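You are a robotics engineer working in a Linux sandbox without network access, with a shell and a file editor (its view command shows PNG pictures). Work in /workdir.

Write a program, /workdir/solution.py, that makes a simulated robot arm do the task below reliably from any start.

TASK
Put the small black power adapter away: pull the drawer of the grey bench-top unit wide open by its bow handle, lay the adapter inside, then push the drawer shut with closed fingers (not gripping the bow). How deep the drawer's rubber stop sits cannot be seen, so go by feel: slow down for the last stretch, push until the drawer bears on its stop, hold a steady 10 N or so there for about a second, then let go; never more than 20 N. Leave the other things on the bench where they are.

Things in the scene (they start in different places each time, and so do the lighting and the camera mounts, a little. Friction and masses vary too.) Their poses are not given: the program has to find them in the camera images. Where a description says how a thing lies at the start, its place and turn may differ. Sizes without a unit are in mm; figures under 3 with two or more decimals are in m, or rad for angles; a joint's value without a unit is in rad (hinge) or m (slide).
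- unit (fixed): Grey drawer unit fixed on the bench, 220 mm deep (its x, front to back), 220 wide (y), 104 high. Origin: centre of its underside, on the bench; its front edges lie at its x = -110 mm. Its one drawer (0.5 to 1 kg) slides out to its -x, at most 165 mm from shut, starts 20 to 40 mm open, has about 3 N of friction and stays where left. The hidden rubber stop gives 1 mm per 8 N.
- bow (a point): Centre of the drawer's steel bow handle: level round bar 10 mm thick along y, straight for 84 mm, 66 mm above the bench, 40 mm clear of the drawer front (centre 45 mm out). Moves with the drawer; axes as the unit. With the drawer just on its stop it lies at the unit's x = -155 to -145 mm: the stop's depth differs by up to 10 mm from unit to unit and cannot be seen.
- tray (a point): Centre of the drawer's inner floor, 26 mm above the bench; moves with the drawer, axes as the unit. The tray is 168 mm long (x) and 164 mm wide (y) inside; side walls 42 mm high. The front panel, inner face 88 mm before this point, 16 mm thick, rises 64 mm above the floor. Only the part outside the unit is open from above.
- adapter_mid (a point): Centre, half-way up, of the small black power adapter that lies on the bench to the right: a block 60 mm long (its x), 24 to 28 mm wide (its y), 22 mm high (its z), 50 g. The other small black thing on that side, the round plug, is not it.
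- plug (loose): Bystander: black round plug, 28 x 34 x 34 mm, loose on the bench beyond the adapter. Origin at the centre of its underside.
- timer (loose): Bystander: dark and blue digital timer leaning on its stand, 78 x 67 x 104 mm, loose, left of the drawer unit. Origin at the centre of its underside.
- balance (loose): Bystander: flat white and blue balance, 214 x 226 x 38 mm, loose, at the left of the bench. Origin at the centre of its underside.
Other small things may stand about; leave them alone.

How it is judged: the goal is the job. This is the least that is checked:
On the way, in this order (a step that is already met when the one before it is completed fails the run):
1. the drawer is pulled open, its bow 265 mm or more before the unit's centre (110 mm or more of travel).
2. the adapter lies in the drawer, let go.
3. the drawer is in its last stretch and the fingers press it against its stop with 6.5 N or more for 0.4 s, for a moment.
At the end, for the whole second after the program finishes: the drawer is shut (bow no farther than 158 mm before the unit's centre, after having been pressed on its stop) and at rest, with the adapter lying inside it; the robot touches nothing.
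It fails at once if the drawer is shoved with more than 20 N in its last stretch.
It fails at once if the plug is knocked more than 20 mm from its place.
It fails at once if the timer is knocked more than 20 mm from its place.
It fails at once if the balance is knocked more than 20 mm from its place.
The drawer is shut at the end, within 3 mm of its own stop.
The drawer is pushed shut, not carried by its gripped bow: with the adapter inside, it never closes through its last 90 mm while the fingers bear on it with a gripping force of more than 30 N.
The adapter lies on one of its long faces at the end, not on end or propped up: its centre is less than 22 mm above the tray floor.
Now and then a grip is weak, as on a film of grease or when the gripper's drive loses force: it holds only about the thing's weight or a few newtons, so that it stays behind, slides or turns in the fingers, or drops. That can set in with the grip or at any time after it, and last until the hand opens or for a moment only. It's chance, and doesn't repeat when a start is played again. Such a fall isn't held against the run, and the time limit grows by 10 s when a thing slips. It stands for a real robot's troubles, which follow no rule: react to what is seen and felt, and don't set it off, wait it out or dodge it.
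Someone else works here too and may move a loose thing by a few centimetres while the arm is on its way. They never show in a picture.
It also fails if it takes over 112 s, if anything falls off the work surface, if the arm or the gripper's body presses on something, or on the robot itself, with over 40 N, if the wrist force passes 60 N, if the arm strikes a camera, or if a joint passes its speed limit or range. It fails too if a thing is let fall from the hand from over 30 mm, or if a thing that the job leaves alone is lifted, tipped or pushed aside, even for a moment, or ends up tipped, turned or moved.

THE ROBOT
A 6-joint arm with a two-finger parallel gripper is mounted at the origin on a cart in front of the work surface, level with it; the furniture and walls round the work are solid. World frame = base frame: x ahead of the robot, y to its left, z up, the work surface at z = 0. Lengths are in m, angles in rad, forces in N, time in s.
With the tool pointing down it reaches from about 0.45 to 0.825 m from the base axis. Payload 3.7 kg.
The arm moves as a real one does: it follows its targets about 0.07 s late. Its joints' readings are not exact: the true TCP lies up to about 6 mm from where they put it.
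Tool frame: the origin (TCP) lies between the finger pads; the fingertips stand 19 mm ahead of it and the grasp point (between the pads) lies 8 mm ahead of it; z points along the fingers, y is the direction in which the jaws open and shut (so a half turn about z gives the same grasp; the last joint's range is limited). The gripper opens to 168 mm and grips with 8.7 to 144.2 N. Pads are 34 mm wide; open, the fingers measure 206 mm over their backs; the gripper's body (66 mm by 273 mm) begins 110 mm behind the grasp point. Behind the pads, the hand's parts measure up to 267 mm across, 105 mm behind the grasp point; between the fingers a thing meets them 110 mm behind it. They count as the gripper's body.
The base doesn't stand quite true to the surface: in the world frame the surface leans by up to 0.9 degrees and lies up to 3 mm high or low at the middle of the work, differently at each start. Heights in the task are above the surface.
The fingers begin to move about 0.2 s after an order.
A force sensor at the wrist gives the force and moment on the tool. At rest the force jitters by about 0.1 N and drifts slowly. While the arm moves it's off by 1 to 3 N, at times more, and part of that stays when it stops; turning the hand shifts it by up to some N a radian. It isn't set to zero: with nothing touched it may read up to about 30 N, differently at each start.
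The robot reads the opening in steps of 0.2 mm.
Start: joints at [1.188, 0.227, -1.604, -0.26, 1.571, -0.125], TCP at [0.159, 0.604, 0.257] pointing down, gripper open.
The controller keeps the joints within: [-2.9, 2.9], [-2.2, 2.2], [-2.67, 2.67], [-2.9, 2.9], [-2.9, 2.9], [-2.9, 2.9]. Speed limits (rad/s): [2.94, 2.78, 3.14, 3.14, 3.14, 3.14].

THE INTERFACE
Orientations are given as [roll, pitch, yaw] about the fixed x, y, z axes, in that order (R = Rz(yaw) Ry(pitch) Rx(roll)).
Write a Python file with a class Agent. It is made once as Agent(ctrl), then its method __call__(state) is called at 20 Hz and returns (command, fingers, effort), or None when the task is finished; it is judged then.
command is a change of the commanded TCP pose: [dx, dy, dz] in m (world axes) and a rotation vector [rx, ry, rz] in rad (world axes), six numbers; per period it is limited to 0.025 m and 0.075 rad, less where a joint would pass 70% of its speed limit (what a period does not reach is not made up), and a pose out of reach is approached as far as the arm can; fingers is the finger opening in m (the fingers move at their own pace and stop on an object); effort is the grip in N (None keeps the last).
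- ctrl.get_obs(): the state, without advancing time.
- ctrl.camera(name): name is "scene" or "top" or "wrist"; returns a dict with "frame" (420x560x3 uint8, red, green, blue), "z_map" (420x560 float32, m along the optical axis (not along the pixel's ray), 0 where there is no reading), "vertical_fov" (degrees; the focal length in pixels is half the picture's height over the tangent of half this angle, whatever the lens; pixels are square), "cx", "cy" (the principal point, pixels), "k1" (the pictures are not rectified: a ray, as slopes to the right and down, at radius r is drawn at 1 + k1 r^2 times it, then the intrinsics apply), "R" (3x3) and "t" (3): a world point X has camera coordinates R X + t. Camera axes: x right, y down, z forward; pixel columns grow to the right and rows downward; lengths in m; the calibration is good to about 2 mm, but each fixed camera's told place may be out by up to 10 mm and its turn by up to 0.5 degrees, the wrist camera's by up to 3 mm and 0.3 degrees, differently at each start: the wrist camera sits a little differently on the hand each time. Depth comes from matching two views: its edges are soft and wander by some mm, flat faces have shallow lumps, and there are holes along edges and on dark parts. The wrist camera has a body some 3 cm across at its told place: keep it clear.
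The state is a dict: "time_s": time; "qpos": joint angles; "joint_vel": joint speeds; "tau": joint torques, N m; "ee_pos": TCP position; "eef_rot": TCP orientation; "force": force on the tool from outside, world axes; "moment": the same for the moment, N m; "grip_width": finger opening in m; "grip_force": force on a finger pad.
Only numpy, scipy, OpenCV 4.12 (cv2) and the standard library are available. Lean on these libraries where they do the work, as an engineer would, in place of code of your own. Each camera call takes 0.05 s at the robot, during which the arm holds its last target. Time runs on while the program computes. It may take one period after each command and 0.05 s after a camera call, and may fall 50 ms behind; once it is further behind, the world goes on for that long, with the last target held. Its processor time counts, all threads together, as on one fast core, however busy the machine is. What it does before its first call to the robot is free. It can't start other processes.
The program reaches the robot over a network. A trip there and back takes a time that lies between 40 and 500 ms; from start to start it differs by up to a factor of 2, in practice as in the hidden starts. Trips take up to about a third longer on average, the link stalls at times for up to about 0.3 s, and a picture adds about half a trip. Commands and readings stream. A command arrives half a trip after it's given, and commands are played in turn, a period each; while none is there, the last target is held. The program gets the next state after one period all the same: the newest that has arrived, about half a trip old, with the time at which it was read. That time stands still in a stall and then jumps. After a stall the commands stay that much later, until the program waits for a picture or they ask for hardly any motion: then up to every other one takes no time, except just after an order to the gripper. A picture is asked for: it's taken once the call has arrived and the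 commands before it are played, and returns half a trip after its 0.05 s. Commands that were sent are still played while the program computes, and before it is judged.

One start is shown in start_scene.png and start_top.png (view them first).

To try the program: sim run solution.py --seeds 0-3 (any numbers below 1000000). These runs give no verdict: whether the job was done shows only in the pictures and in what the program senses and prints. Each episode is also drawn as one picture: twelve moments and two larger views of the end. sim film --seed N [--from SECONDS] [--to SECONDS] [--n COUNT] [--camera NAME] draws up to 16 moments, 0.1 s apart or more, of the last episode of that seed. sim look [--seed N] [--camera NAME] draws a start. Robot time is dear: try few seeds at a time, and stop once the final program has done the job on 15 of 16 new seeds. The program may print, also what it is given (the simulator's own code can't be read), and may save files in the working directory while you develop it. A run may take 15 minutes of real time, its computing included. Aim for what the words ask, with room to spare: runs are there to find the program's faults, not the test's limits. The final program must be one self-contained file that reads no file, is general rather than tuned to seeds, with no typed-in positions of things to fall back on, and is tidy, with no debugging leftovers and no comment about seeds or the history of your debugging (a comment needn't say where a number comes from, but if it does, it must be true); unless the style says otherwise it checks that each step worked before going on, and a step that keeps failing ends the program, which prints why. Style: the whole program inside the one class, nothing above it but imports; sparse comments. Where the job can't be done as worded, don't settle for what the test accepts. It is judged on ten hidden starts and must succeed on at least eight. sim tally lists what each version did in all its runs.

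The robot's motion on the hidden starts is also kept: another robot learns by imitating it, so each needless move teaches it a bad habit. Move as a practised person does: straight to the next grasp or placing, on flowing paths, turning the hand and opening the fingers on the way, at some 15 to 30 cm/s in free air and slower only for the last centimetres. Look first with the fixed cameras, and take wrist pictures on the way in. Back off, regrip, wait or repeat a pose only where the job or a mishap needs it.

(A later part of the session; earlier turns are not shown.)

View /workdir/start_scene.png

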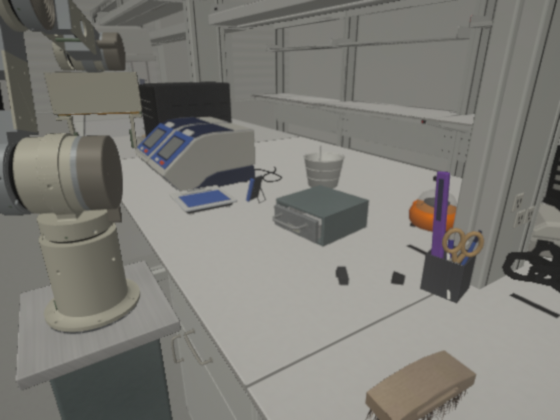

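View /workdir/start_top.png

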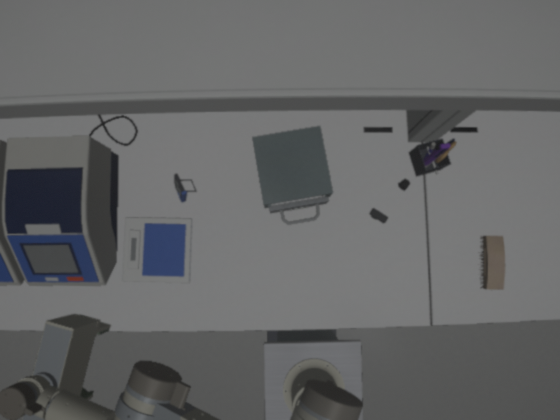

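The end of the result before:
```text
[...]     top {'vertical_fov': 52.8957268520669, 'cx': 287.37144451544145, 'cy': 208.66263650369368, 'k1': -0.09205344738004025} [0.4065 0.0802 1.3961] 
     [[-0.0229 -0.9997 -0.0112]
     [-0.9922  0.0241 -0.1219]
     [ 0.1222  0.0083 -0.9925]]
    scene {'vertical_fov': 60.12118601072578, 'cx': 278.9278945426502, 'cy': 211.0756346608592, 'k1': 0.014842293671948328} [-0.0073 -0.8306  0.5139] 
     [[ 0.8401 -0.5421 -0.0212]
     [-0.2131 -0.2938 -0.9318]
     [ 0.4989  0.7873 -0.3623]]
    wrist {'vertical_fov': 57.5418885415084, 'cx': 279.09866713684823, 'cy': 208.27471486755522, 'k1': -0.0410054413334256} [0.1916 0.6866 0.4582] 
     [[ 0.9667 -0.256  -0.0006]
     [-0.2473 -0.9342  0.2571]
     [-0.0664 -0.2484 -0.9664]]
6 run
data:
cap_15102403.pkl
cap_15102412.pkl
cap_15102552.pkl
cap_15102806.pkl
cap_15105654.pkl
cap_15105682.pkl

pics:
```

```bash
cd /workdir; cat > lib.py <<'E'
import numpy as np, cv2, pickle, glob
def cloud(c):
    h,w=c['z_map'].shape; f=h/2/np.tan(np.radians(c['vertical_fov'])/2)
    u,v=np.meshgrid(np.arange(w),np.arange(h))
    d=np.stack([(u-c['cx'])/f,(v-c['cy'])/f],-1); s=d.copy()
    for _ in range(6): s=d/(1+c['k1']*(s**2).sum(-1,keepdims=True))
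    r=np.dstack([s,np.ones((h,w))]); R=np.array(c['R'])
    P=(r*c['z_map'][...,None]-c['t'])@R
    P[c['z_map']<=0]=np.nan
    return P
def hcol(z,lo=-.01,hi=.13):
    im=cv2.applyColorMap(np.nan_to_num(np.clip((z-lo)/(hi-lo),0,1)*255).astype('u1'),cv2.COLORMAP_TURBO); im[np.isnan(z)]=0; return im
E
cat > v.py <<'E'
from lib import *
rows=[];r2=[]
for f in sorted(glob.glob('data/cap*')):
    d=pickle.load(open(f,'rb'))
    c=d['top'];P=cloud(c)
    sl=np.s_[90:290,150:470]
    rows.append(np.hstack([cv2.convertScaleAbs(c['frame'][...,::-1][sl],alpha=1.6),hcol(P[...,2])[sl]]))
    c=d['scene'];P=cloud(c);sl=np.s_[140:340,170:490]
    r2.append(np.hstack([c['frame'][...,::-1][sl],hcol(P[...,2])[sl]]))
for n,r in(('a',rows),('b',r2)):
    cv2.imwrite(f'pics/{n}.png',cv2.resize(np.hstack([np.vstack(r[:3]),np.vstack(r[3:])]),None,fx=1.5,fy=1.5))
cv2.imwrite('pics/c.png',np.vstack([np.hstack([d[n]['frame'][...,::-1],hcol(cloud(d[n])[...,2],-.05,hi)]) for n,hi in(('wrist',.4),('top',1.),('scene',1.))]))
E
python3 v.py
```

View /workdir/pics/a.png

View /workdir/pics/b.png

View /workdir/pics/c.png

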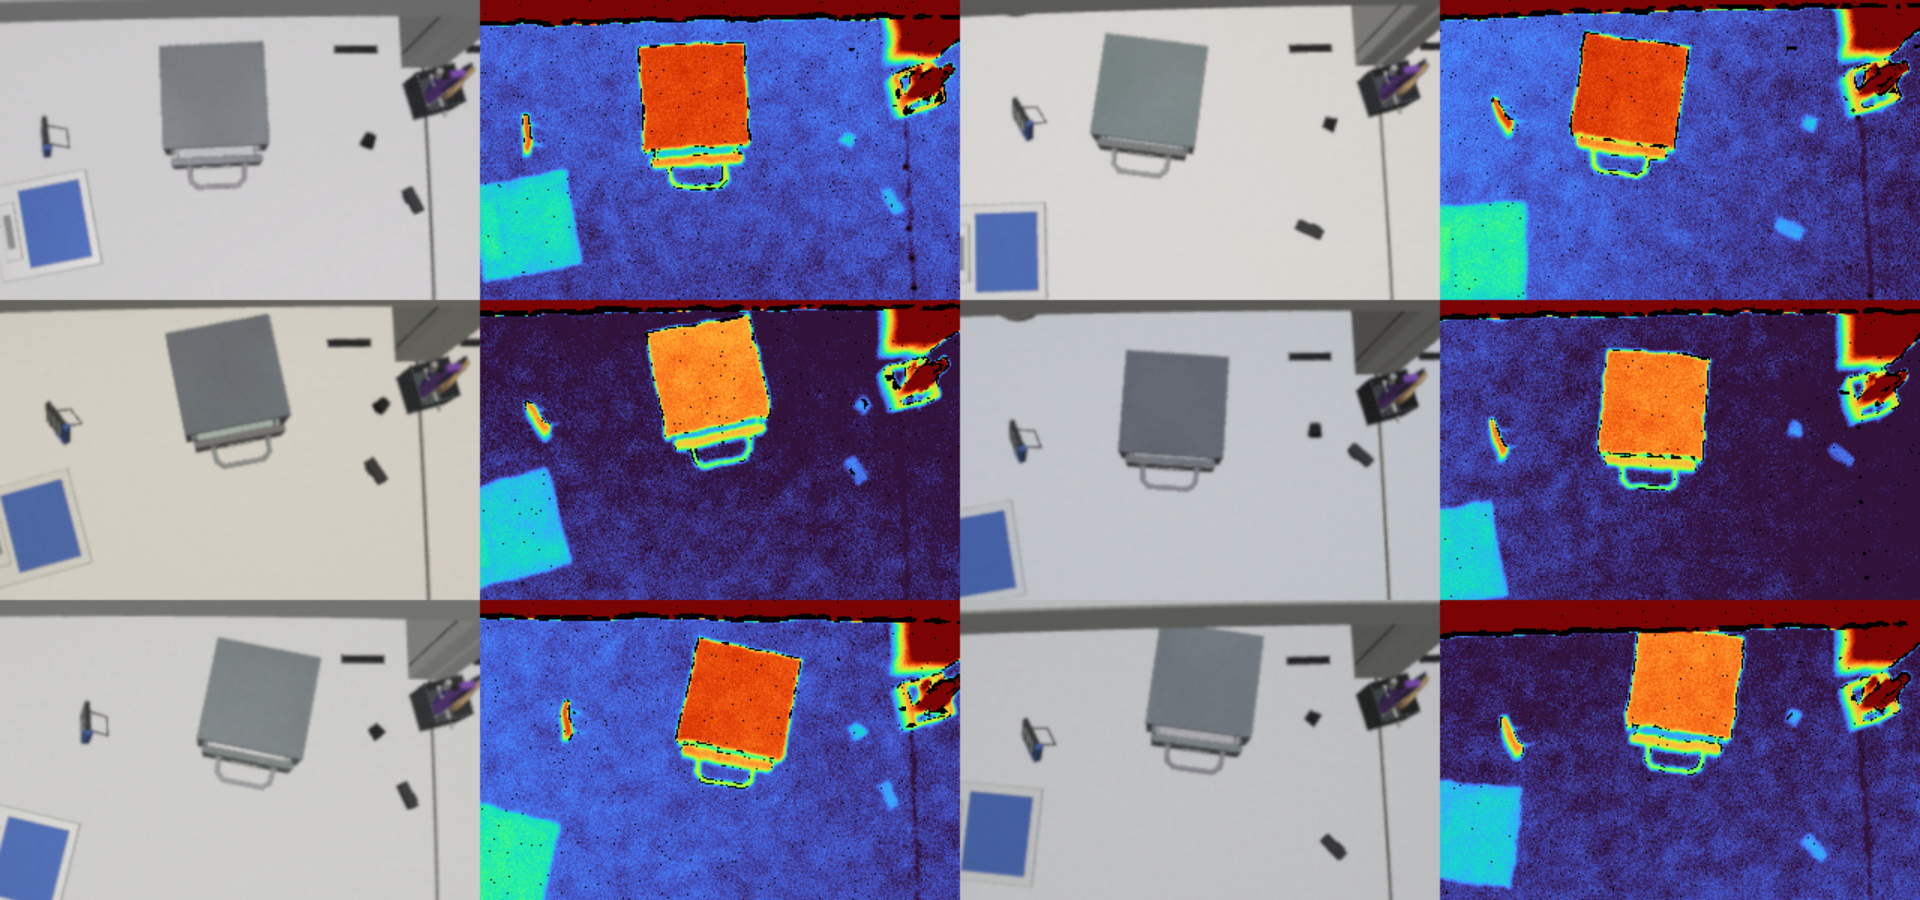

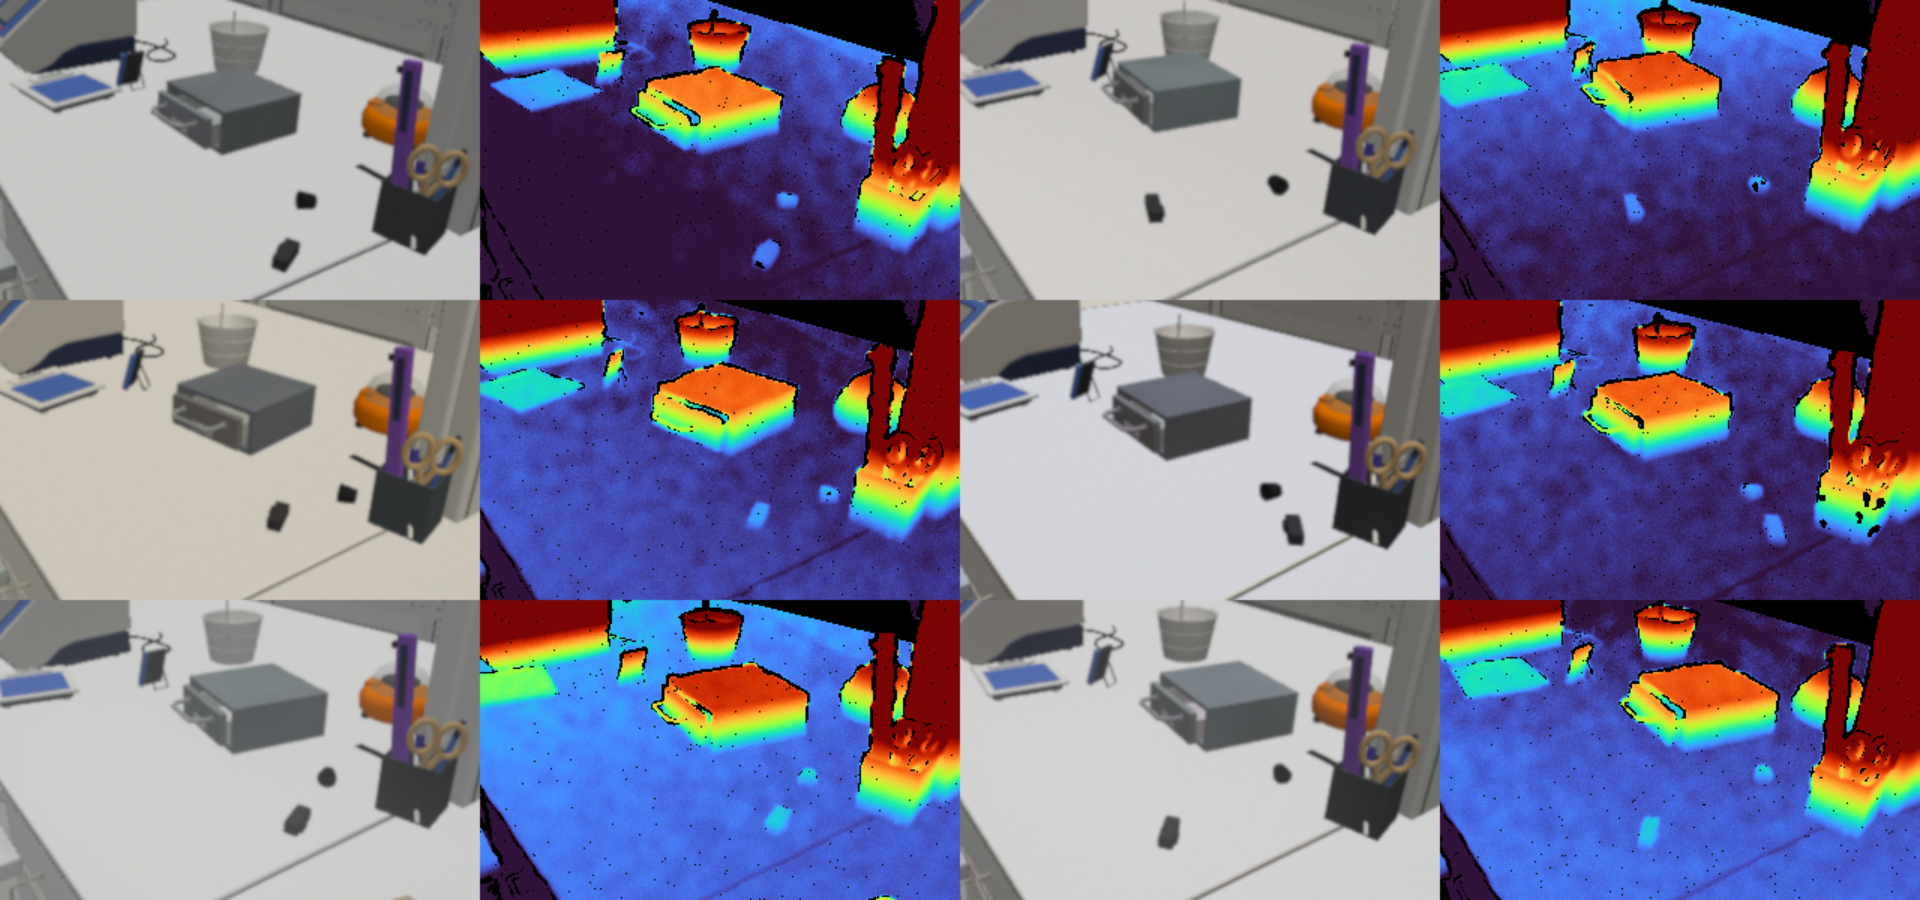

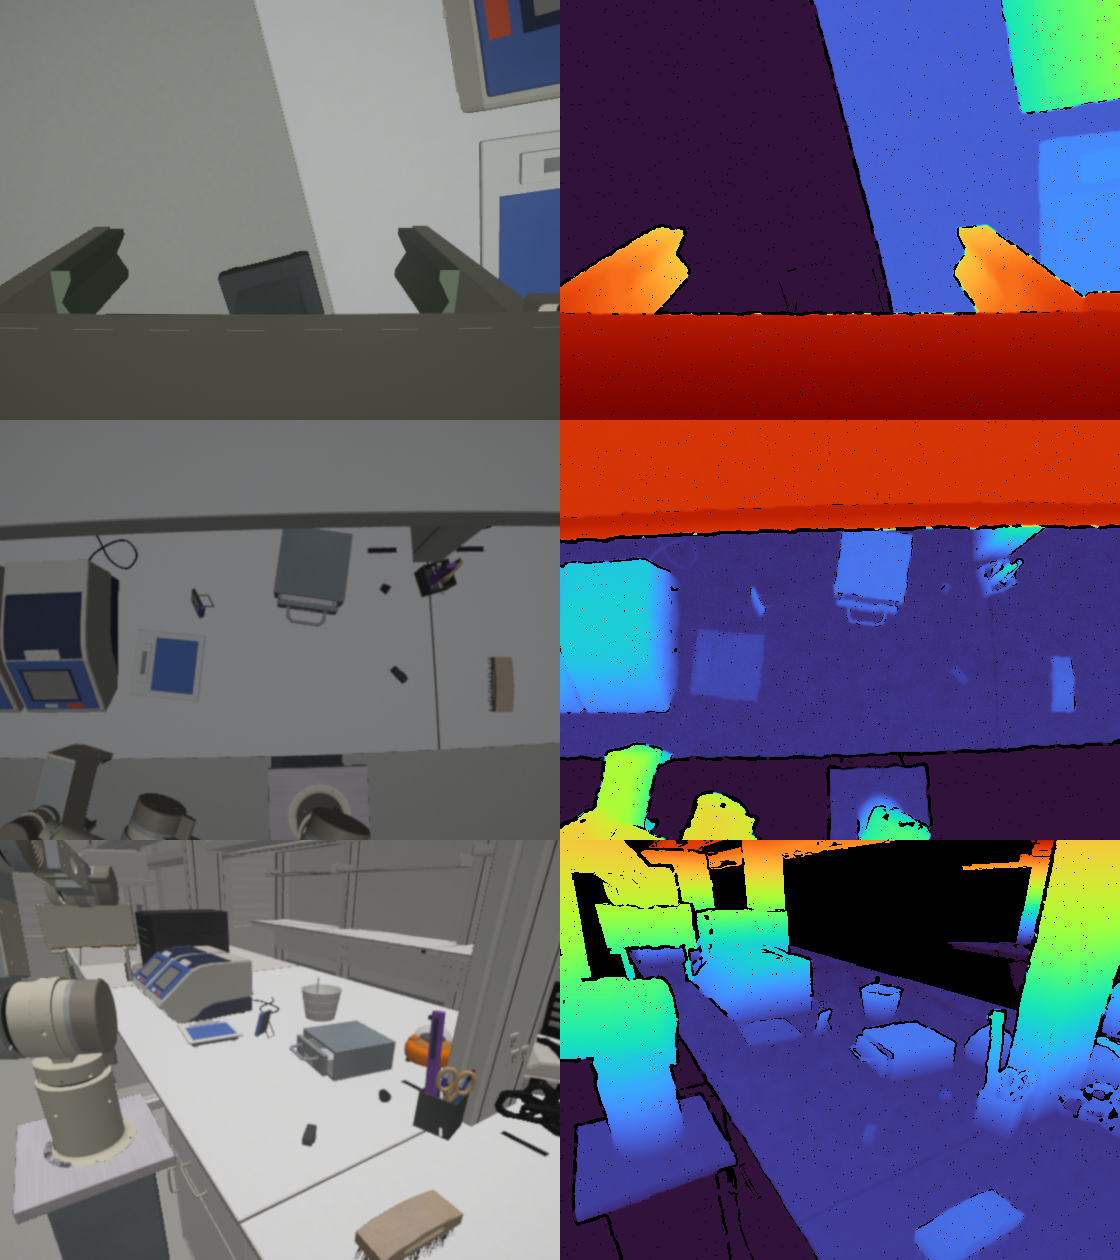

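```bash
cd /workdir; cat > v2.py <<'E'
from lib import *
from scipy.spatial.transform import Rotation as Ro
np.set_printoptions(precision=3,suppress=True)
ims=[]
for f in sorted(glob.glob('data/cap*')):
    d=pickle.load(open(f,'rb'))
    c=d['top'];P=cloud(c)
    m=(abs(P[...,2])<.03)&(P[...,0]>.3); Q=P[m]
    for t in(.03,.01,.005,.004):
        k=np.linalg.lstsq(np.c_[Q[:,:2],np.ones(len(Q))],Q[:,2],rcond=None)[0];Q=Q[abs(Q[:,2]-Q[:,:2]@k[:2]-k[2])<t]
    H=P[...,2]-P[...,:2]@k[:2]-k[2]
    print(f,k)
    n,l,s,_=cv2.connectedComponentsWithStats(cv2.morphologyEx((abs(H-.104)<.007).astype('u1'),cv2.MORPH_OPEN,np.ones((3,3))))
    for i in range(1,n):
        if s[i,4]>2000: print(' unit',cv2.minAreaRect(P[l==i][:,:2].astype('f4')*1000))
    g=c['frame'].max(2);w=np.median(g[m])
    n,l,s,_=cv2.connectedComponentsWithStats((g<.55*w).astype('u1'))
    im=np.zeros((400,500,3),'u1')
    px=lambda p:np.stack([(0.3-p[...,1])*500,(1.05-p[...,0])*500],-1).astype(int)
    A=np.vstack([P.reshape(-1,3),cloud(d['scene']).reshape(-1,3)]);A=A[(A[:,2]<.7)&(A[:,2]>-.03)];A=A[np.argsort(A[:,2])]
    u=px(A);ok=(u>=0).all(1)&(u[:,0]<500)&(u[:,1]<400);im[u[ok,1],u[ok,0]]=hcol(A[ok,2][:,None],-.02,.3)[:,0]
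    for i in range(1,n):
        if 40<s[i,4]<300 and .01<np.nanmedian(H[l==i])<.04:
            q=P[l==i][:,:2];q=q[np.isfinite(q[:,0])];e,v=np.linalg.eigh(np.cov(q.T));print('  dark',q.mean(0),np.sqrt(12*e),np.degrees(np.arctan(v[1,1]/v[0,1])).round(),np.nanmedian(H[l==i]).round(3),np.median(g[l==i])/w)
            if e[1]>3*e[0]:
                cv2.polylines(im,[px(np.array([q.mean(0)+a*.033*v[:,1]+b*.137*v[:,0] for a,b in((1,1),(1,-1),(-1,-1),(-1,1))]))],1,(255,255,255))
    ims.append(im)
cv2.imwrite('pics/a.png',np.vstack([np.hstack(ims[:3]),np.hstack(ims[3:])]))
st=d['st'];R=Ro.from_euler('xyz',st['eef_rot']).as_matrix()
im=np.zeros((1000,1600,3),'u1')
for n,col in(('scene',(0,255,0)),('top',(255,100,0)),('wrist',(255,255,255))):
    T=(cloud(d[n]).reshape(-1,3)-st['ee_pos'])@R;T=T[(abs(T[:,0])<.15)&(abs(T[:,1])<.16)&(T[:,2]>-.35)&(T[:,2]<.04)]
    im[(T[:,2]*2500+890).astype(int),(T[:,1]*2500+400).astype(int)]=col
    im[(T[:,2]*2500+890).astype(int),(T[:,0]*2500+1200).astype(int)]=col
for z in np.arange(.02,-.11,-.005):
    q=T[(abs(T[:,2]-z)<.0025)&(T[:,1]>0)]
    if len(q):print(round(z,3),q.min(0)[:2],q.max(0)[:2])
cv2.imwrite('pics/b.png',im)
A=P[P[...,2]>.7];A=A[A[:,0]>.4];print('shelf',A.min(0))
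E
python3 v2.py
```

View /workdir/pics/a.png

View /workdir/pics/b.png

```text
data/cap_15102403.pkl [ 0.012 -0.001 -0.005]
 unit ((730.1381225585938, 73.23426055908203), (212.5391082763672, 212.64328002929688), 2.568756103515625)
  dark [ 0.643 -0.265] [0.027 0.029] -50.0 0.021 0.2109375
  dark [ 0.512 -0.359] [0.029 0.055] 29.0 0.019 0.3125
data/cap_15102412.pkl [-0.015  0.006  0.   ]
 unit ((758.1448364257812, 46.91429138183594), (214.04249572753906, 216.61851501464844), 9.514216423034668)
  dark [ 0.701 -0.289] [0.026 0.03 ] -40.0 0.024 0.1984732824427481
  dark [ 0.559 -0.273] [0.024 0.059] 35.0 0.019 0.2900763358778626
data/cap_15102552.pkl [-0.002  0.009  0.003]
 unit ((746.595947265625, -2.8995742797851562), (214.5319061279297, 212.26434326171875), 77.96034240722656)
  dark [ 0.689 -0.262] [0.023 0.027] 24.0 0.026 0.22265625
  dark [ 0.55 -0.33] [0.022 0.055] 26.0 0.018 0.3125
data/cap_15102806.pkl [ 0.005  0.014 -0.001]
 unit ((752.7906494140625, 125.18013000488281), (218.39512634277344, 213.6217041015625), 80.17501831054688)
  dark [ 0.682 -0.269] [0.025 0.027] -8.0 0.026 0.24253731343283583
  dark [ 0.452 -0.212] [0.024 0.057] 67.0 0.021 0.29850746268656714
data/cap_15105654.pkl [-0.     0.013 -0.008]
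 unit ((727.17041015625, 72.21507263183594), (212.49595642089844, 216.7582244873047), 84.74617767333984)
  dark [ 0.676 -0.241] [0.025 0.031] 11.0 0.025 0.216
  dark [ 0.62  -0.342] [0.024 0.055] 50.0 0.019 0.304
data/cap_15105682.pkl [-0.012 -0.     0.002]
 unit ((783.1025390625, 2.3340301513671875), (214.30844116210938, 210.89479064941406), 79.64701080322266)
  dark [ 0.71  -0.235] [0.023 0.025] 39.0 0.024 0.2396694214876033
  dark [ 0.429 -0.263] [0.025 0.056] 41.0 0.021 0.30578512396694213
0.02 [-0.037  0.083] [0.018 0.12 ]
0.015 [-0.034  0.083] [0.018 0.111]
0.01 [-0.035  0.082] [0.018 0.103]
0.005 [-0.028  0.082] [0.018 0.121]
-0.0 [-0.029  0.006] [0.018 0.146]
-0.005 [-0.025  0.082] [0.018 0.144]
-0.01 [-0.023  0.055] [0.018 0.142]
-0.015 [-0.021  0.055] [0.018 0.143]
-0.02 [-0.017  0.082] [0.019 0.132]
-0.025 [-0.014  0.081] [0.019 0.137]
-0.03 [-0.012  0.08 ] [0.019 0.14 ]
-0.035 [-0.009  0.079] [0.019 0.135]
-0.04 [-0.007  0.082] [0.019 0.139]
-0.045 [-0.004  0.074] [0.019 0.134]
-0.05 [-0.002  0.061] [0.019 0.129]
-0.055 [0.002 0.058] [0.018 0.125]
-0.06 [0.004 0.053] [0.019 0.126]
-0.065 [0.007 0.022] [0.019 0.121]
-0.07 [0.01  0.009] [0.02  0.116]
-0.075 [0.012 0.02 ] [0.023 0.112]
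-0.08 [0.016 0.   ] [0.025 0.105]
-0.085 [0.019 0.001] [0.028 0.105]
-0.09 [0.021 0.002] [0.029 0.103]
-0.095 [0.024 0.005] [0.03 0.1 ]
-0.1 [0.027 0.   ] [0.03  0.095]
-0.105 [0.03  0.001] [0.033 0.091]
shelf [ 0.62  -0.334  0.7  ]
```

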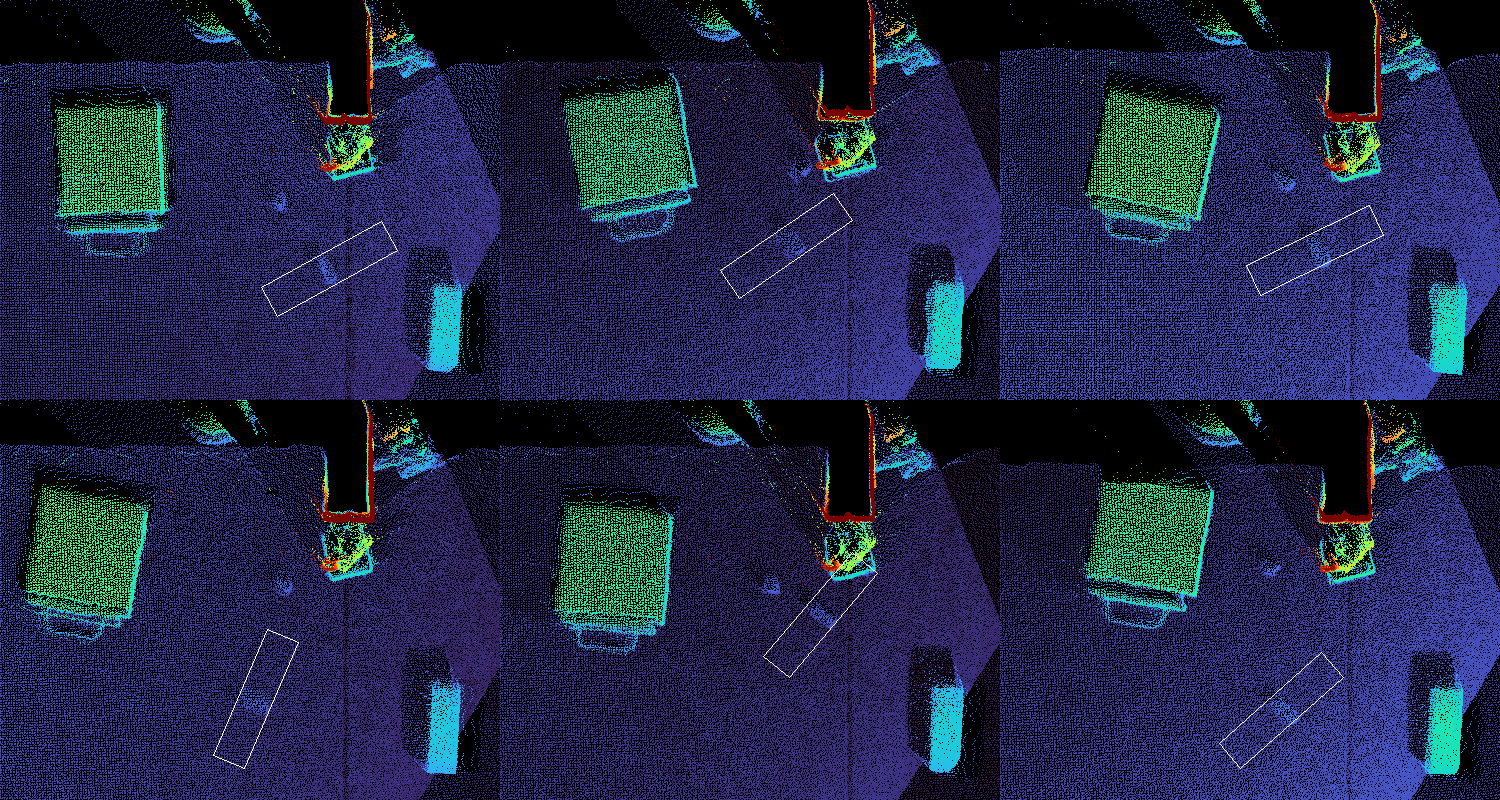

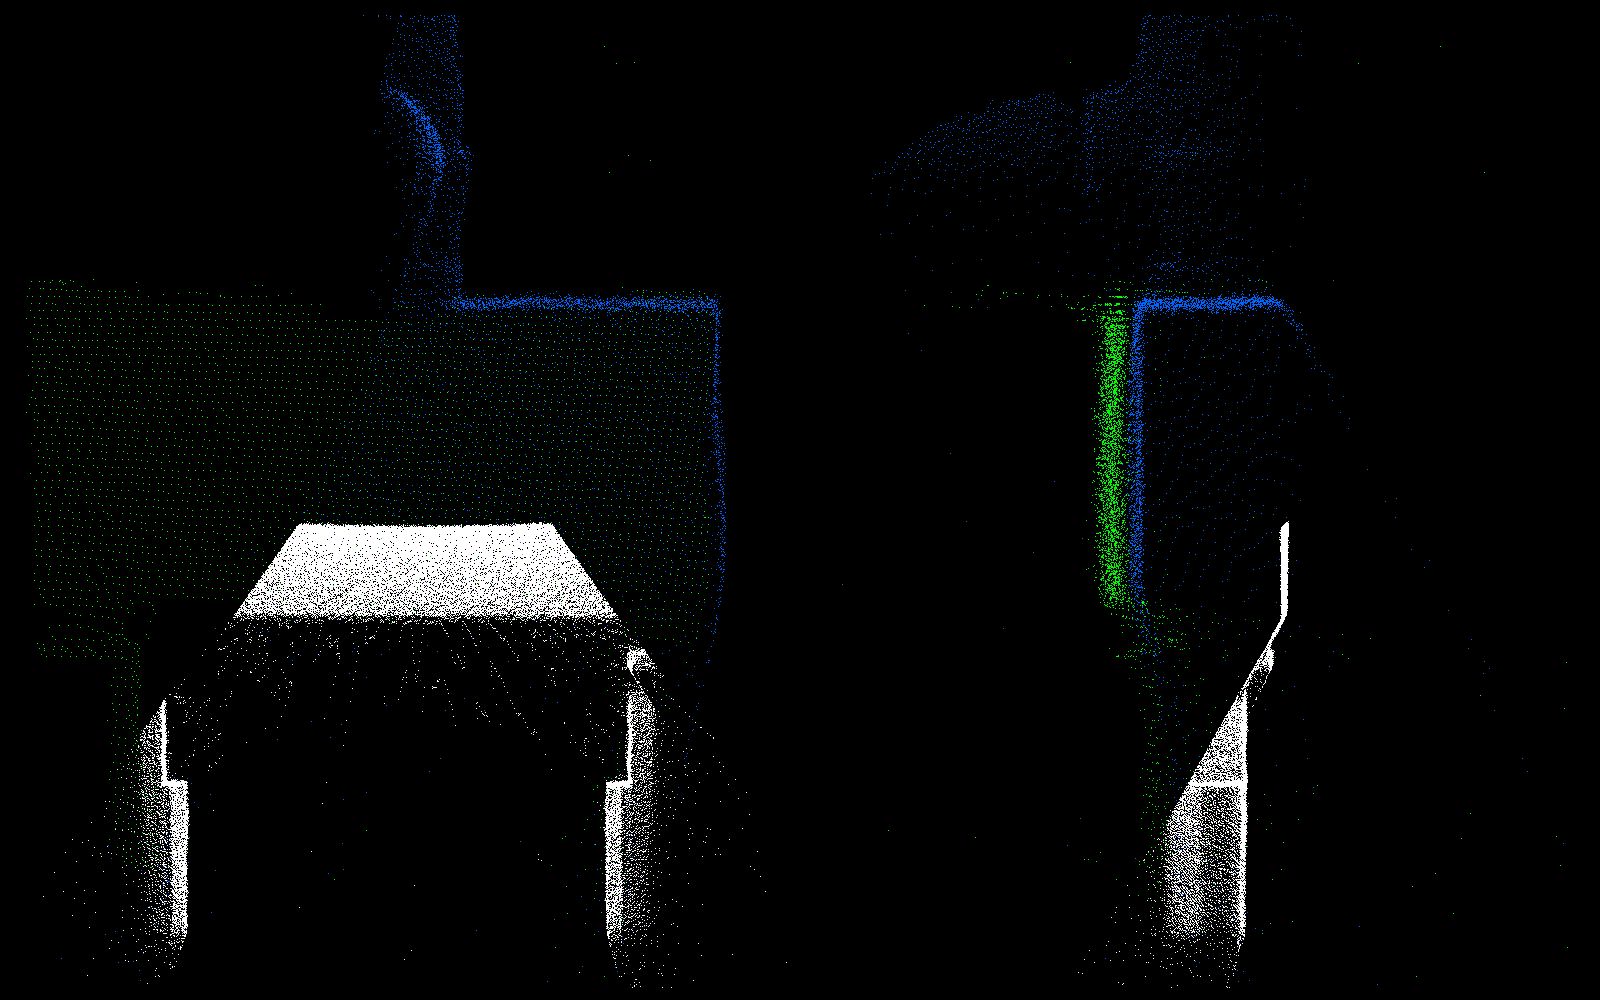

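```bash
cd /workdir; cat > probe.py <<'E'
import numpy as np, pickle, time, os
from scipy.spatial.transform import Rotation as Ro
class Agent:
    def __init__(s, ctrl):
        s.c=ctrl; s.g=s.run(); s.log=[]; s.pics=[]; s.w=.03
    def __call__(s, st):
        s.st=st
        return next(s.g,None)
    def mv(s,p,yaw,T,pitch=0):
        n=int(T*20);p0=s.p.copy();R=Ro.from_euler('xyz',[np.pi,pitch,yaw]);rv=(R*s.R.inv()).as_rotvec();s.R=R;a0=0
        for i in range(1,n+1):
            u=i/n;a=u**3*(10-15*u+6*u*u);d=(a-a0)*(np.array(p)-p0);s.p=s.p+d
            s.log.append((s.st,s.p.copy()))
            yield np.r_[d,(a-a0)*rv],s.w,20
            a0=a
        s.y=yaw
    def pic(s):
        t=s.st['time_s'];s.pics.append((s.c.camera('wrist'),s.c.get_obs()));print(t,s.pics[-1][1]['time_s'])
    def run(s):
        s.p=np.array(s.st['ee_pos']);s.R=Ro.from_euler('xyz',s.st['eef_rot'])
        yield from s.mv([.55,.09,.17],1.48,2.8);s.pic()
        yield from s.mv([.55,.09,.17],1.48,.5);s.pic()
        s.w=.06
        yield from s.mv([.57,-.32,.15],.87,2.5);s.pic()
        s.w=0
        yield from s.mv([.48,.07,.16],0,2.5);s.pic()
        yield from s.mv([.46,.07,.07],0,1);s.pic()
        yield from s.mv([.36,.07,.07],0,2)
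        yield from s.mv([.36,.07,.07],0,.6)
        yield from s.mv([.36,.07,.15],0,1)
        yield from s.mv([.41,.07,.075],1.57,2)
        yield from s.mv([.41,.07,.075],1.57,.6)
        pickle.dump((s.log,s.pics),open('/workdir/data/probe.pkl','wb'))
E
sim run probe.py --seeds 4; cat > v3.py <<'E'
from lib import *
np.set_printoptions(precision=4,suppress=True,linewidth=200)
log,pics=pickle.load(open('data/probe.pkl','rb'))
for st,p in log[::4]: print('%.2f'%st['time_s'],p,st['ee_pos'],st['qpos'].round(2),st['force'].round(1),st['grip_width'],round(st['grip_force'],1))
cv2.imwrite('pics/a.png',np.vstack([np.hstack([c['frame'][...,::-1] for c,_ in pics[1:]]),np.hstack([hcol(cloud(c)[...,2]) for c,_ in pics[1:]])]))
E
python3 v3.py; ls pics
```

View /workdir/pics/a.png

```text
seed 4: ran (18.36 s)
  peaks (forces smoothed over 0.04 s; joint_speed as a share of its limit): {'wrist_N': 1.64, 'joint_speed': 0.47}
  printed:
    2.7333 3.0083
    3.5083 3.775
    6.2583 6.7167
    9.2167 9.4667
    10.4667 10.7167
seed 4 drawn, picture: /workdir/pics/film_7_4.png
1 run
0.00 [0.1593 0.6042 0.257 ] [0.1593 0.6042 0.257 ] [ 1.19  0.23 -1.6  -0.26  1.57 -0.13] [-6.1 -0.5 -1.8] 0.16807 0.0
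0.13 [0.1617 0.601  0.2564] [0.1593 0.6042 0.257 ] [ 1.19  0.23 -1.6  -0.26  1.57 -0.13] [-6.  -0.5 -1.8] 0.16807 0.0
0.33 [0.1718 0.5877 0.2542] [0.1602 0.6032 0.257 ] [ 1.19  0.22 -1.61 -0.26  1.57 -0.13] [-6.6  0.1 -1.7] 0.16366 0.0
0.53 [0.1927 0.5602 0.2495] [0.1677 0.593  0.2552] [ 1.17  0.2  -1.64 -0.27  1.57 -0.15] [-6.7  0.7 -1.9] 0.13450499999999999 0.0
0.73 [0.2248 0.5179 0.2424] [0.1855 0.5696 0.2514] [ 1.13  0.16 -1.71 -0.29  1.57 -0.2 ] [-6.9  0.1 -1.6] 0.10339 0.0
0.93 [0.2668 0.4627 0.233 ] [0.2144 0.5314 0.2452] [ 1.05  0.09 -1.81 -0.32  1.57 -0.29] [-6.6  1.1 -2. ] 0.07203 0.0
1.14 [0.3157 0.3983 0.2222] [0.2556 0.4772 0.2365] [ 0.93 -0.   -1.93 -0.36  1.57 -0.42] [-6.7  0.8 -1.6] 0.039689999999999996 0.0
1.33 [0.3677 0.3299 0.2106] [0.3012 0.4174 0.227 ] [ 0.79 -0.07 -2.03 -0.39  1.57 -0.58] [-5.7 -0.  -1.5] 0.030135 0.0
1.53 [0.4187 0.2628 0.1992] [0.3532 0.3493 0.2161] [ 0.62 -0.11 -2.1  -0.42  1.57 -0.77] [-6.2 -1.2 -2.5] 0.02989 0.0
1.74 [0.4645 0.2025 0.189 ] [0.4074 0.278  0.2049] [ 0.44 -0.11 -2.14 -0.46  1.57 -0.98] [-5.7 -1.  -2.3] 0.02989 0.0
1.94 [0.5018 0.1534 0.1807] [0.454  0.2146 0.1929] [ 0.29 -0.06 -2.13 -0.5   1.57 -1.15] [-5.7 -1.8 -1.5] 0.02989 0.0
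2.13 [0.5284 0.1184 0.1748] [0.492  0.164  0.1837] [ 0.17  0.01 -2.1  -0.54  1.57 -1.28] [-5.7 -0.9 -1.5] 0.02989 0.0
2.34 [0.5437 0.0983 0.1714] [0.5225 0.1234 0.1763] [ 0.09  0.07 -2.05 -0.56  1.57 -1.38] [-5.3 -1.2 -2.1] 0.02989 0.0
2.54 [0.5494 0.0907 0.1701] [0.5406 0.1004 0.1723] [ 0.04  0.12 -2.02 -0.57  1.57 -1.43] [-5.8 -1.3 -1.9] 0.02989 0.0
2.73 [0.55 0.09 0.17] [0.5484 0.0919 0.1708] [ 0.02  0.14 -2.   -0.57  1.57 -1.45] [-5.6 -0.7 -1.8] 0.02989 0.0
3.21 [0.55 0.09 0.17] [0.55   0.0906 0.1708] [ 0.02  0.14 -2.   -0.57  1.57 -1.46] [-5.9 -0.3 -1.7] 0.02989 0.0
3.42 [0.55 0.09 0.17] [0.55   0.0903 0.1706] [ 0.02  0.14 -2.   -0.57  1.57 -1.46] [-6.  -0.4 -1.8] 0.02989 0.0
3.88 [0.55   0.0892 0.17  ] [0.5501 0.0902 0.1705] [ 0.02  0.14 -2.   -0.57  1.57 -1.46] [-5.9 -0.2 -1.7] 0.02989 0.0
3.97 [0.5504 0.081  0.1696] [0.5501 0.0902 0.1705] [ 0.02  0.14 -2.   -0.57  1.57 -1.46] [-5.8 -0.3 -1.7] 0.02989 0.0
4.28 [0.5515 0.0595 0.1685] [0.5503 0.0892 0.1706] [ 0.02  0.14 -2.   -0.57  1.57 -1.46] [-5.9 -0.4 -1.7] 0.04949 0.0
4.47 [0.5533 0.0231 0.1667] [0.5509 0.0842 0.1703] [ 0.01  0.14 -2.   -0.57  1.57 -1.46] [-6.   0.6 -2. ] 0.05978 0.0
4.67 [ 0.5557 -0.0262  0.1643] [0.5515 0.064  0.1692] [-0.03  0.14 -2.01 -0.58  1.57 -1.47] [-5.5  0.7 -1.9] 0.060024999999999995 0.0
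4.88 [ 0.5585 -0.0844  0.1615] [0.5532 0.0295 0.168 ] [-0.09  0.14 -2.02 -0.58  1.57 -1.48] [-5.5  1.2 -1.3] 0.060024999999999995 0.0
5.07 [ 0.5615 -0.1456  0.1585] [ 0.5548 -0.0159  0.1659] [-0.17  0.14 -2.02 -0.59  1.57 -1.49] [-6.4  1.3 -2.7] 0.060024999999999995 0.0
5.26 [ 0.5643 -0.2038  0.1557] [ 0.5571 -0.0705  0.1632] [-0.27  0.17 -2.   -0.59  1.57 -1.51] [-5.1 -0.5 -1.9] 0.060024999999999995 0.0
5.47 [ 0.5667 -0.2531  0.1533] [ 0.5603 -0.137   0.16  ] [-0.38  0.21 -1.95 -0.6   1.57 -1.52] [-5.9 -0.8 -2.7] 0.060024999999999995 0.0
5.67 [ 0.5685 -0.2895  0.1515] [ 0.5631 -0.1942  0.1573] [-0.46  0.27 -1.89 -0.59  1.57 -1.52] [-5.6 -1.1 -1.4] 0.060024999999999995 0.0
5.87 [ 0.5696 -0.311   0.1504] [ 0.5653 -0.2459  0.1543] [-0.54  0.33 -1.82 -0.58  1.57 -1.52] [-6.2 -1.4 -2.1] 0.060024999999999995 0.0
6.07 [ 0.57   -0.3192  0.15  ] [ 0.567  -0.2852  0.1521] [-0.59  0.38 -1.75 -0.56  1.57 -1.51] [-5.8 -1.2 -2.1] 0.060024999999999995 0.0
6.26 [ 0.57 -0.32  0.15] [ 0.5688 -0.3079  0.1509] [-0.62  0.41 -1.71 -0.55  1.57 -1.51] [-6.  -1.  -1.8] 0.060024999999999995 0.0
6.92 [ 0.5692 -0.3167  0.1501] [ 0.5703 -0.3195  0.1508] [-0.63  0.43 -1.68 -0.54  1.57 -1.5 ] [-6.  -0.3 -1.8] 0.060024999999999995 0.0
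7.11 [ 0.5661 -0.303   0.1504] [ 0.5695 -0.3187  0.1502] [-0.63  0.43 -1.69 -0.54  1.57 -1.49] [-5.9 -1.2 -2.1] 0.054634999999999996 0.0
7.31 [ 0.5597 -0.2754  0.1511] [ 0.5667 -0.308   0.1501] [-0.62  0.41 -1.72 -0.55  1.57 -1.46] [-5.2 -1.2 -1.6] 0.025235 0.0
7.51 [ 0.5502 -0.2343  0.1522] [ 0.5616 -0.2847  0.1511] [-0.59  0.37 -1.77 -0.57  1.57 -1.38] [-5.8 -1.5 -1.6] 0.001225 0.0
7.70 [ 0.5383 -0.1825  0.1535] [ 0.5534 -0.249   0.1522] [-0.55  0.31 -1.86 -0.59  1.57 -1.26] [-5.1 -1.  -1.6] 0.00049 0.0
7.92 [ 0.525 -0.125  0.155] [ 0.5412 -0.1957  0.1539] [-0.48  0.22 -1.96 -0.62  1.57 -1.07] [-5.3  0.3 -1.8] 0.00049 0.0
8.11 [ 0.5117 -0.0675  0.1565] [ 0.5288 -0.1414  0.1556] [-0.4   0.14 -2.06 -0.63  1.57 -0.88] [-6.4 -0.7 -2.4] 0.00049 0.0
8.31 [ 0.4998 -0.0157  0.1578] [ 0.5155 -0.083   0.1574] [-0.31  0.07 -2.13 -0.63  1.57 -0.65] [-5.2  0.4 -1.5] 0.00049 0.0
8.51 [0.4903 0.0254 0.1589] [ 0.5036 -0.0288  0.1593] [-0.21  0.01 -2.19 -0.63  1.57 -0.44] [-7.5  0.4 -2.3] 0.00049 0.0
8.71 [0.4839 0.053  0.1596] [0.4932 0.0162 0.1604] [-0.13 -0.03 -2.22 -0.63  1.57 -0.25] [-6.   0.9 -1.8] 0.00049 0.0
8.90 [0.4808 0.0667 0.1599] [0.4861 0.047  0.1611] [-0.06 -0.04 -2.23 -0.62  1.57 -0.12] [-5.8  1.3 -1.8] 0.00049 0.0
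9.11 [0.48 0.07 0.16] [0.4817 0.0655 0.1613] [-0.03 -0.05 -2.24 -0.62  1.57 -0.04] [-6.1  0.4 -1.3] 0.00049 0.0
9.57 [0.4795 0.07   0.1576] [0.4802 0.0701 0.1608] [-0.02 -0.05 -2.24 -0.62  1.57 -0.02] [-6.  -0.4 -1.7] 0.00049 0.0
9.77 [0.4753 0.07   0.1388] [0.48   0.0701 0.1601] [-0.02 -0.05 -2.24 -0.62  1.57 -0.02] [-6.  -0.3 -1.1] 0.00049 0.0
9.97 [0.4681 0.07   0.1066] [0.4775 0.0701 0.1469] [-0.02 -0.03 -2.27 -0.68  1.57 -0.02] [-5.8 -0.9 -0.5] 0.00049 0.0
10.17 [0.4621 0.07   0.0793] [0.4702 0.0702 0.1159] [-0.02  0.04 -2.34 -0.81  1.57 -0.02] [-5.8 -0.3 -1.4] 0.00049 0.0
10.37 [0.46   0.07   0.0701] [0.4619 0.0704 0.0835] [-0.02  0.12 -2.39 -0.94  1.57 -0.02] [-6.3 -0.1 -3.4] 0.00049 0.0
10.82 [0.4596 0.07   0.07  ] [0.4601 0.0703 0.071 ] [-0.02  0.16 -2.42 -1.01  1.57 -0.02] [-6.  -0.2 -1.8] 0.00049 0.0
11.03 [0.4559 0.07   0.07  ] [0.4602 0.0702 0.0711] [-0.02  0.16 -2.42 -1.01  1.57 -0.02] [-6.2 -0.  -2.1] 0.00049 0.0
11.22 [0.4468 0.07   0.07  ] [0.4582 0.0702 0.071 ] [-0.02  0.16 -2.42 -1.01  1.57 -0.02] [-5.7 -0.1 -1.7] 0.00049 0.0
11.41 [0.4325 0.07   0.07  ] [0.4505 0.0702 0.0706] [-0.02  0.14 -2.45 -1.01  1.57 -0.02] [-5.6  0.1 -2.1] 0.00049 0.0
11.62 [0.4147 0.07   0.07  ] [0.4362 0.0702 0.0706] [-0.02  0.1  -2.49 -1.02  1.57 -0.02] [-5.6 -0.3 -2.2] 0.00049 0.0
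11.82 [0.3961 0.07   0.07  ] [0.4197 0.0701 0.0706] [-0.02  0.06 -2.54 -1.03  1.57 -0.02] [-5.6 -0.3 -1.9] 0.00049 0.0
12.03 [0.3798 0.07   0.07  ] [0.4004 0.0701 0.0706] [-0.02  0.   -2.6  -1.03  1.57 -0.02] [-6.  -0.4 -1.7] 0.00049 0.0
12.22 [0.3679 0.07   0.07  ] [0.3844 0.0701 0.071 ] [-0.02 -0.05 -2.65 -1.03  1.57 -0.02] [-6.1 -0.1 -1.8] 0.00049 0.0
12.43 [0.3616 0.07   0.07  ] [0.3734 0.0703 0.0719] [-0.02 -0.09 -2.67 -1.01  1.57 -0.02] [-6.3 -0.2 -2. ] 0.00049 0.0
12.62 [0.36 0.07 0.07] [0.3705 0.0715 0.0736] [-0.02 -0.11 -2.67 -0.98  1.57 -0.02] [-6.   0.  -1.7] 0.00049 0.0
12.82 [0.36 0.07 0.07] [0.3698 0.0719 0.0744] [-0.02 -0.12 -2.67 -0.97  1.57 -0.02] [-5.8 -0.1 -1.7] 0.00049 0.0
13.01 [0.36 0.07 0.07] [0.3697 0.0719 0.0744] [-0.02 -0.12 -2.67 -0.97  1.57 -0.02] [-5.9 -0.2 -1.7] 0.00049 0.0
13.22 [0.36 0.07 0.07] [0.3697 0.0719 0.0744] [-0.02 -0.12 -2.67 -0.97  1.57 -0.01] [-5.9 -0.2 -1.8] 0.00049 0.0
13.42 [0.36   0.07   0.0721] [0.3698 0.0719 0.0745] [-0.02 -0.12 -2.67 -0.97  1.57 -0.01] [-5.9 -0.1 -1.8] 0.00049 0.0
13.62 [0.36   0.07   0.0888] [0.3689 0.072  0.0743] [-0.01 -0.12 -2.67 -0.97  1.57 -0.01] [-5.5  0.1 -2. ] 0.00049 0.0
13.82 [0.36   0.07   0.1175] [0.3668 0.072  0.0846] [-0.01 -0.18 -2.66 -0.88  1.57 -0.01] [-5.8 -0.4 -3.2] 0.00049 0.0
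14.03 [0.36   0.07   0.1417] [0.3686 0.072  0.1139] [-0.01 -0.31 -2.61 -0.72  1.57 -0.01] [-6.6  0.  -1.7] 0.00049 0.0
14.22 [0.36   0.07   0.1499] [0.3701 0.072  0.1421] [-0.01 -0.4  -2.56 -0.58  1.57 -0.01] [-6.  -0.1 -0.9] 0.00049 0.0
14.43 [0.3602 0.07   0.1497] [0.3702 0.072  0.1552] [-0.01 -0.44 -2.53 -0.51  1.57 -0.01] [-5.8 -0.3 -0.6] 0.00049 0.0
14.62 [0.362 0.07  0.147] [0.3691 0.072  0.1537] [-0.01 -0.44 -2.53 -0.51  1.57 -0.02] [-5.9 -0.  -1.5] 0.00049 0.0
14.81 [0.3666 0.07   0.1401] [0.3709 0.072  0.1528] [-0.01 -0.43 -2.53 -0.52  1.57 -0.05] [-6.3 -0.6 -1.4] 0.00049 0.0
15.02 [0.3738 0.07   0.1294] [0.3752 0.072  0.1477] [-0.01 -0.4  -2.53 -0.56  1.57 -0.17] [-6.1 -0.3 -1.8] 0.00049 0.0
15.22 [0.3827 0.07   0.116 ] [0.382  0.072  0.1374] [-0.01 -0.34 -2.54 -0.63  1.57 -0.38] [-6.  -0.5 -1.7] 0.00049 0.0
15.43 [0.3919 0.07   0.1021] [0.3905 0.072  0.1242] [-0.01 -0.26 -2.54 -0.71  1.56 -0.65] [-6.  -0.1 -1.3] 0.00049 0.0
15.62 [0.4001 0.07   0.0898] [0.3995 0.072  0.1097] [-0.01 -0.17 -2.54 -0.8   1.56 -0.94] [-6.6 -0.5 -1.6] 0.00049 0.0
15.82 [0.4061 0.07   0.0809] [0.4064 0.072  0.0961] [-0.01 -0.09 -2.54 -0.87  1.56 -1.2 ] [-6.7 -0.1 -2.3] 0.00049 0.0
15.98 [0.4092 0.07   0.0762] [0.412  0.072  0.0872] [-0.01 -0.04 -2.54 -0.93  1.56 -1.38] [-6.2 -0.9 -2.3] 0.00049 0.0
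16.23 [0.41  0.07  0.075] [0.4162 0.072  0.0798] [-0.01  0.01 -2.53 -0.97  1.56 -1.52] [-6.7 -0.3 -2.4] 0.00049 0.0
16.43 [0.41  0.07  0.075] [0.4186 0.0719 0.0785] [-0.01  0.02 -2.53 -0.98  1.56 -1.57] [-6.1 -0.6 -1.9] 0.00049 0.0
16.62 [0.41  0.07  0.075] [0.4191 0.0719 0.0788] [-0.01  0.02 -2.53 -0.98  1.56 -1.58] [-5.8 -0.6 -1.7] 0.00049 0.0
16.82 [0.41  0.07  0.075] [0.4194 0.0719 0.0792] [-0.01  0.02 -2.53 -0.98  1.56 -1.58] [-6.  -0.5 -1.6] 0.00049 0.0
a.png
b.png
c.png
film_7_4.png
```

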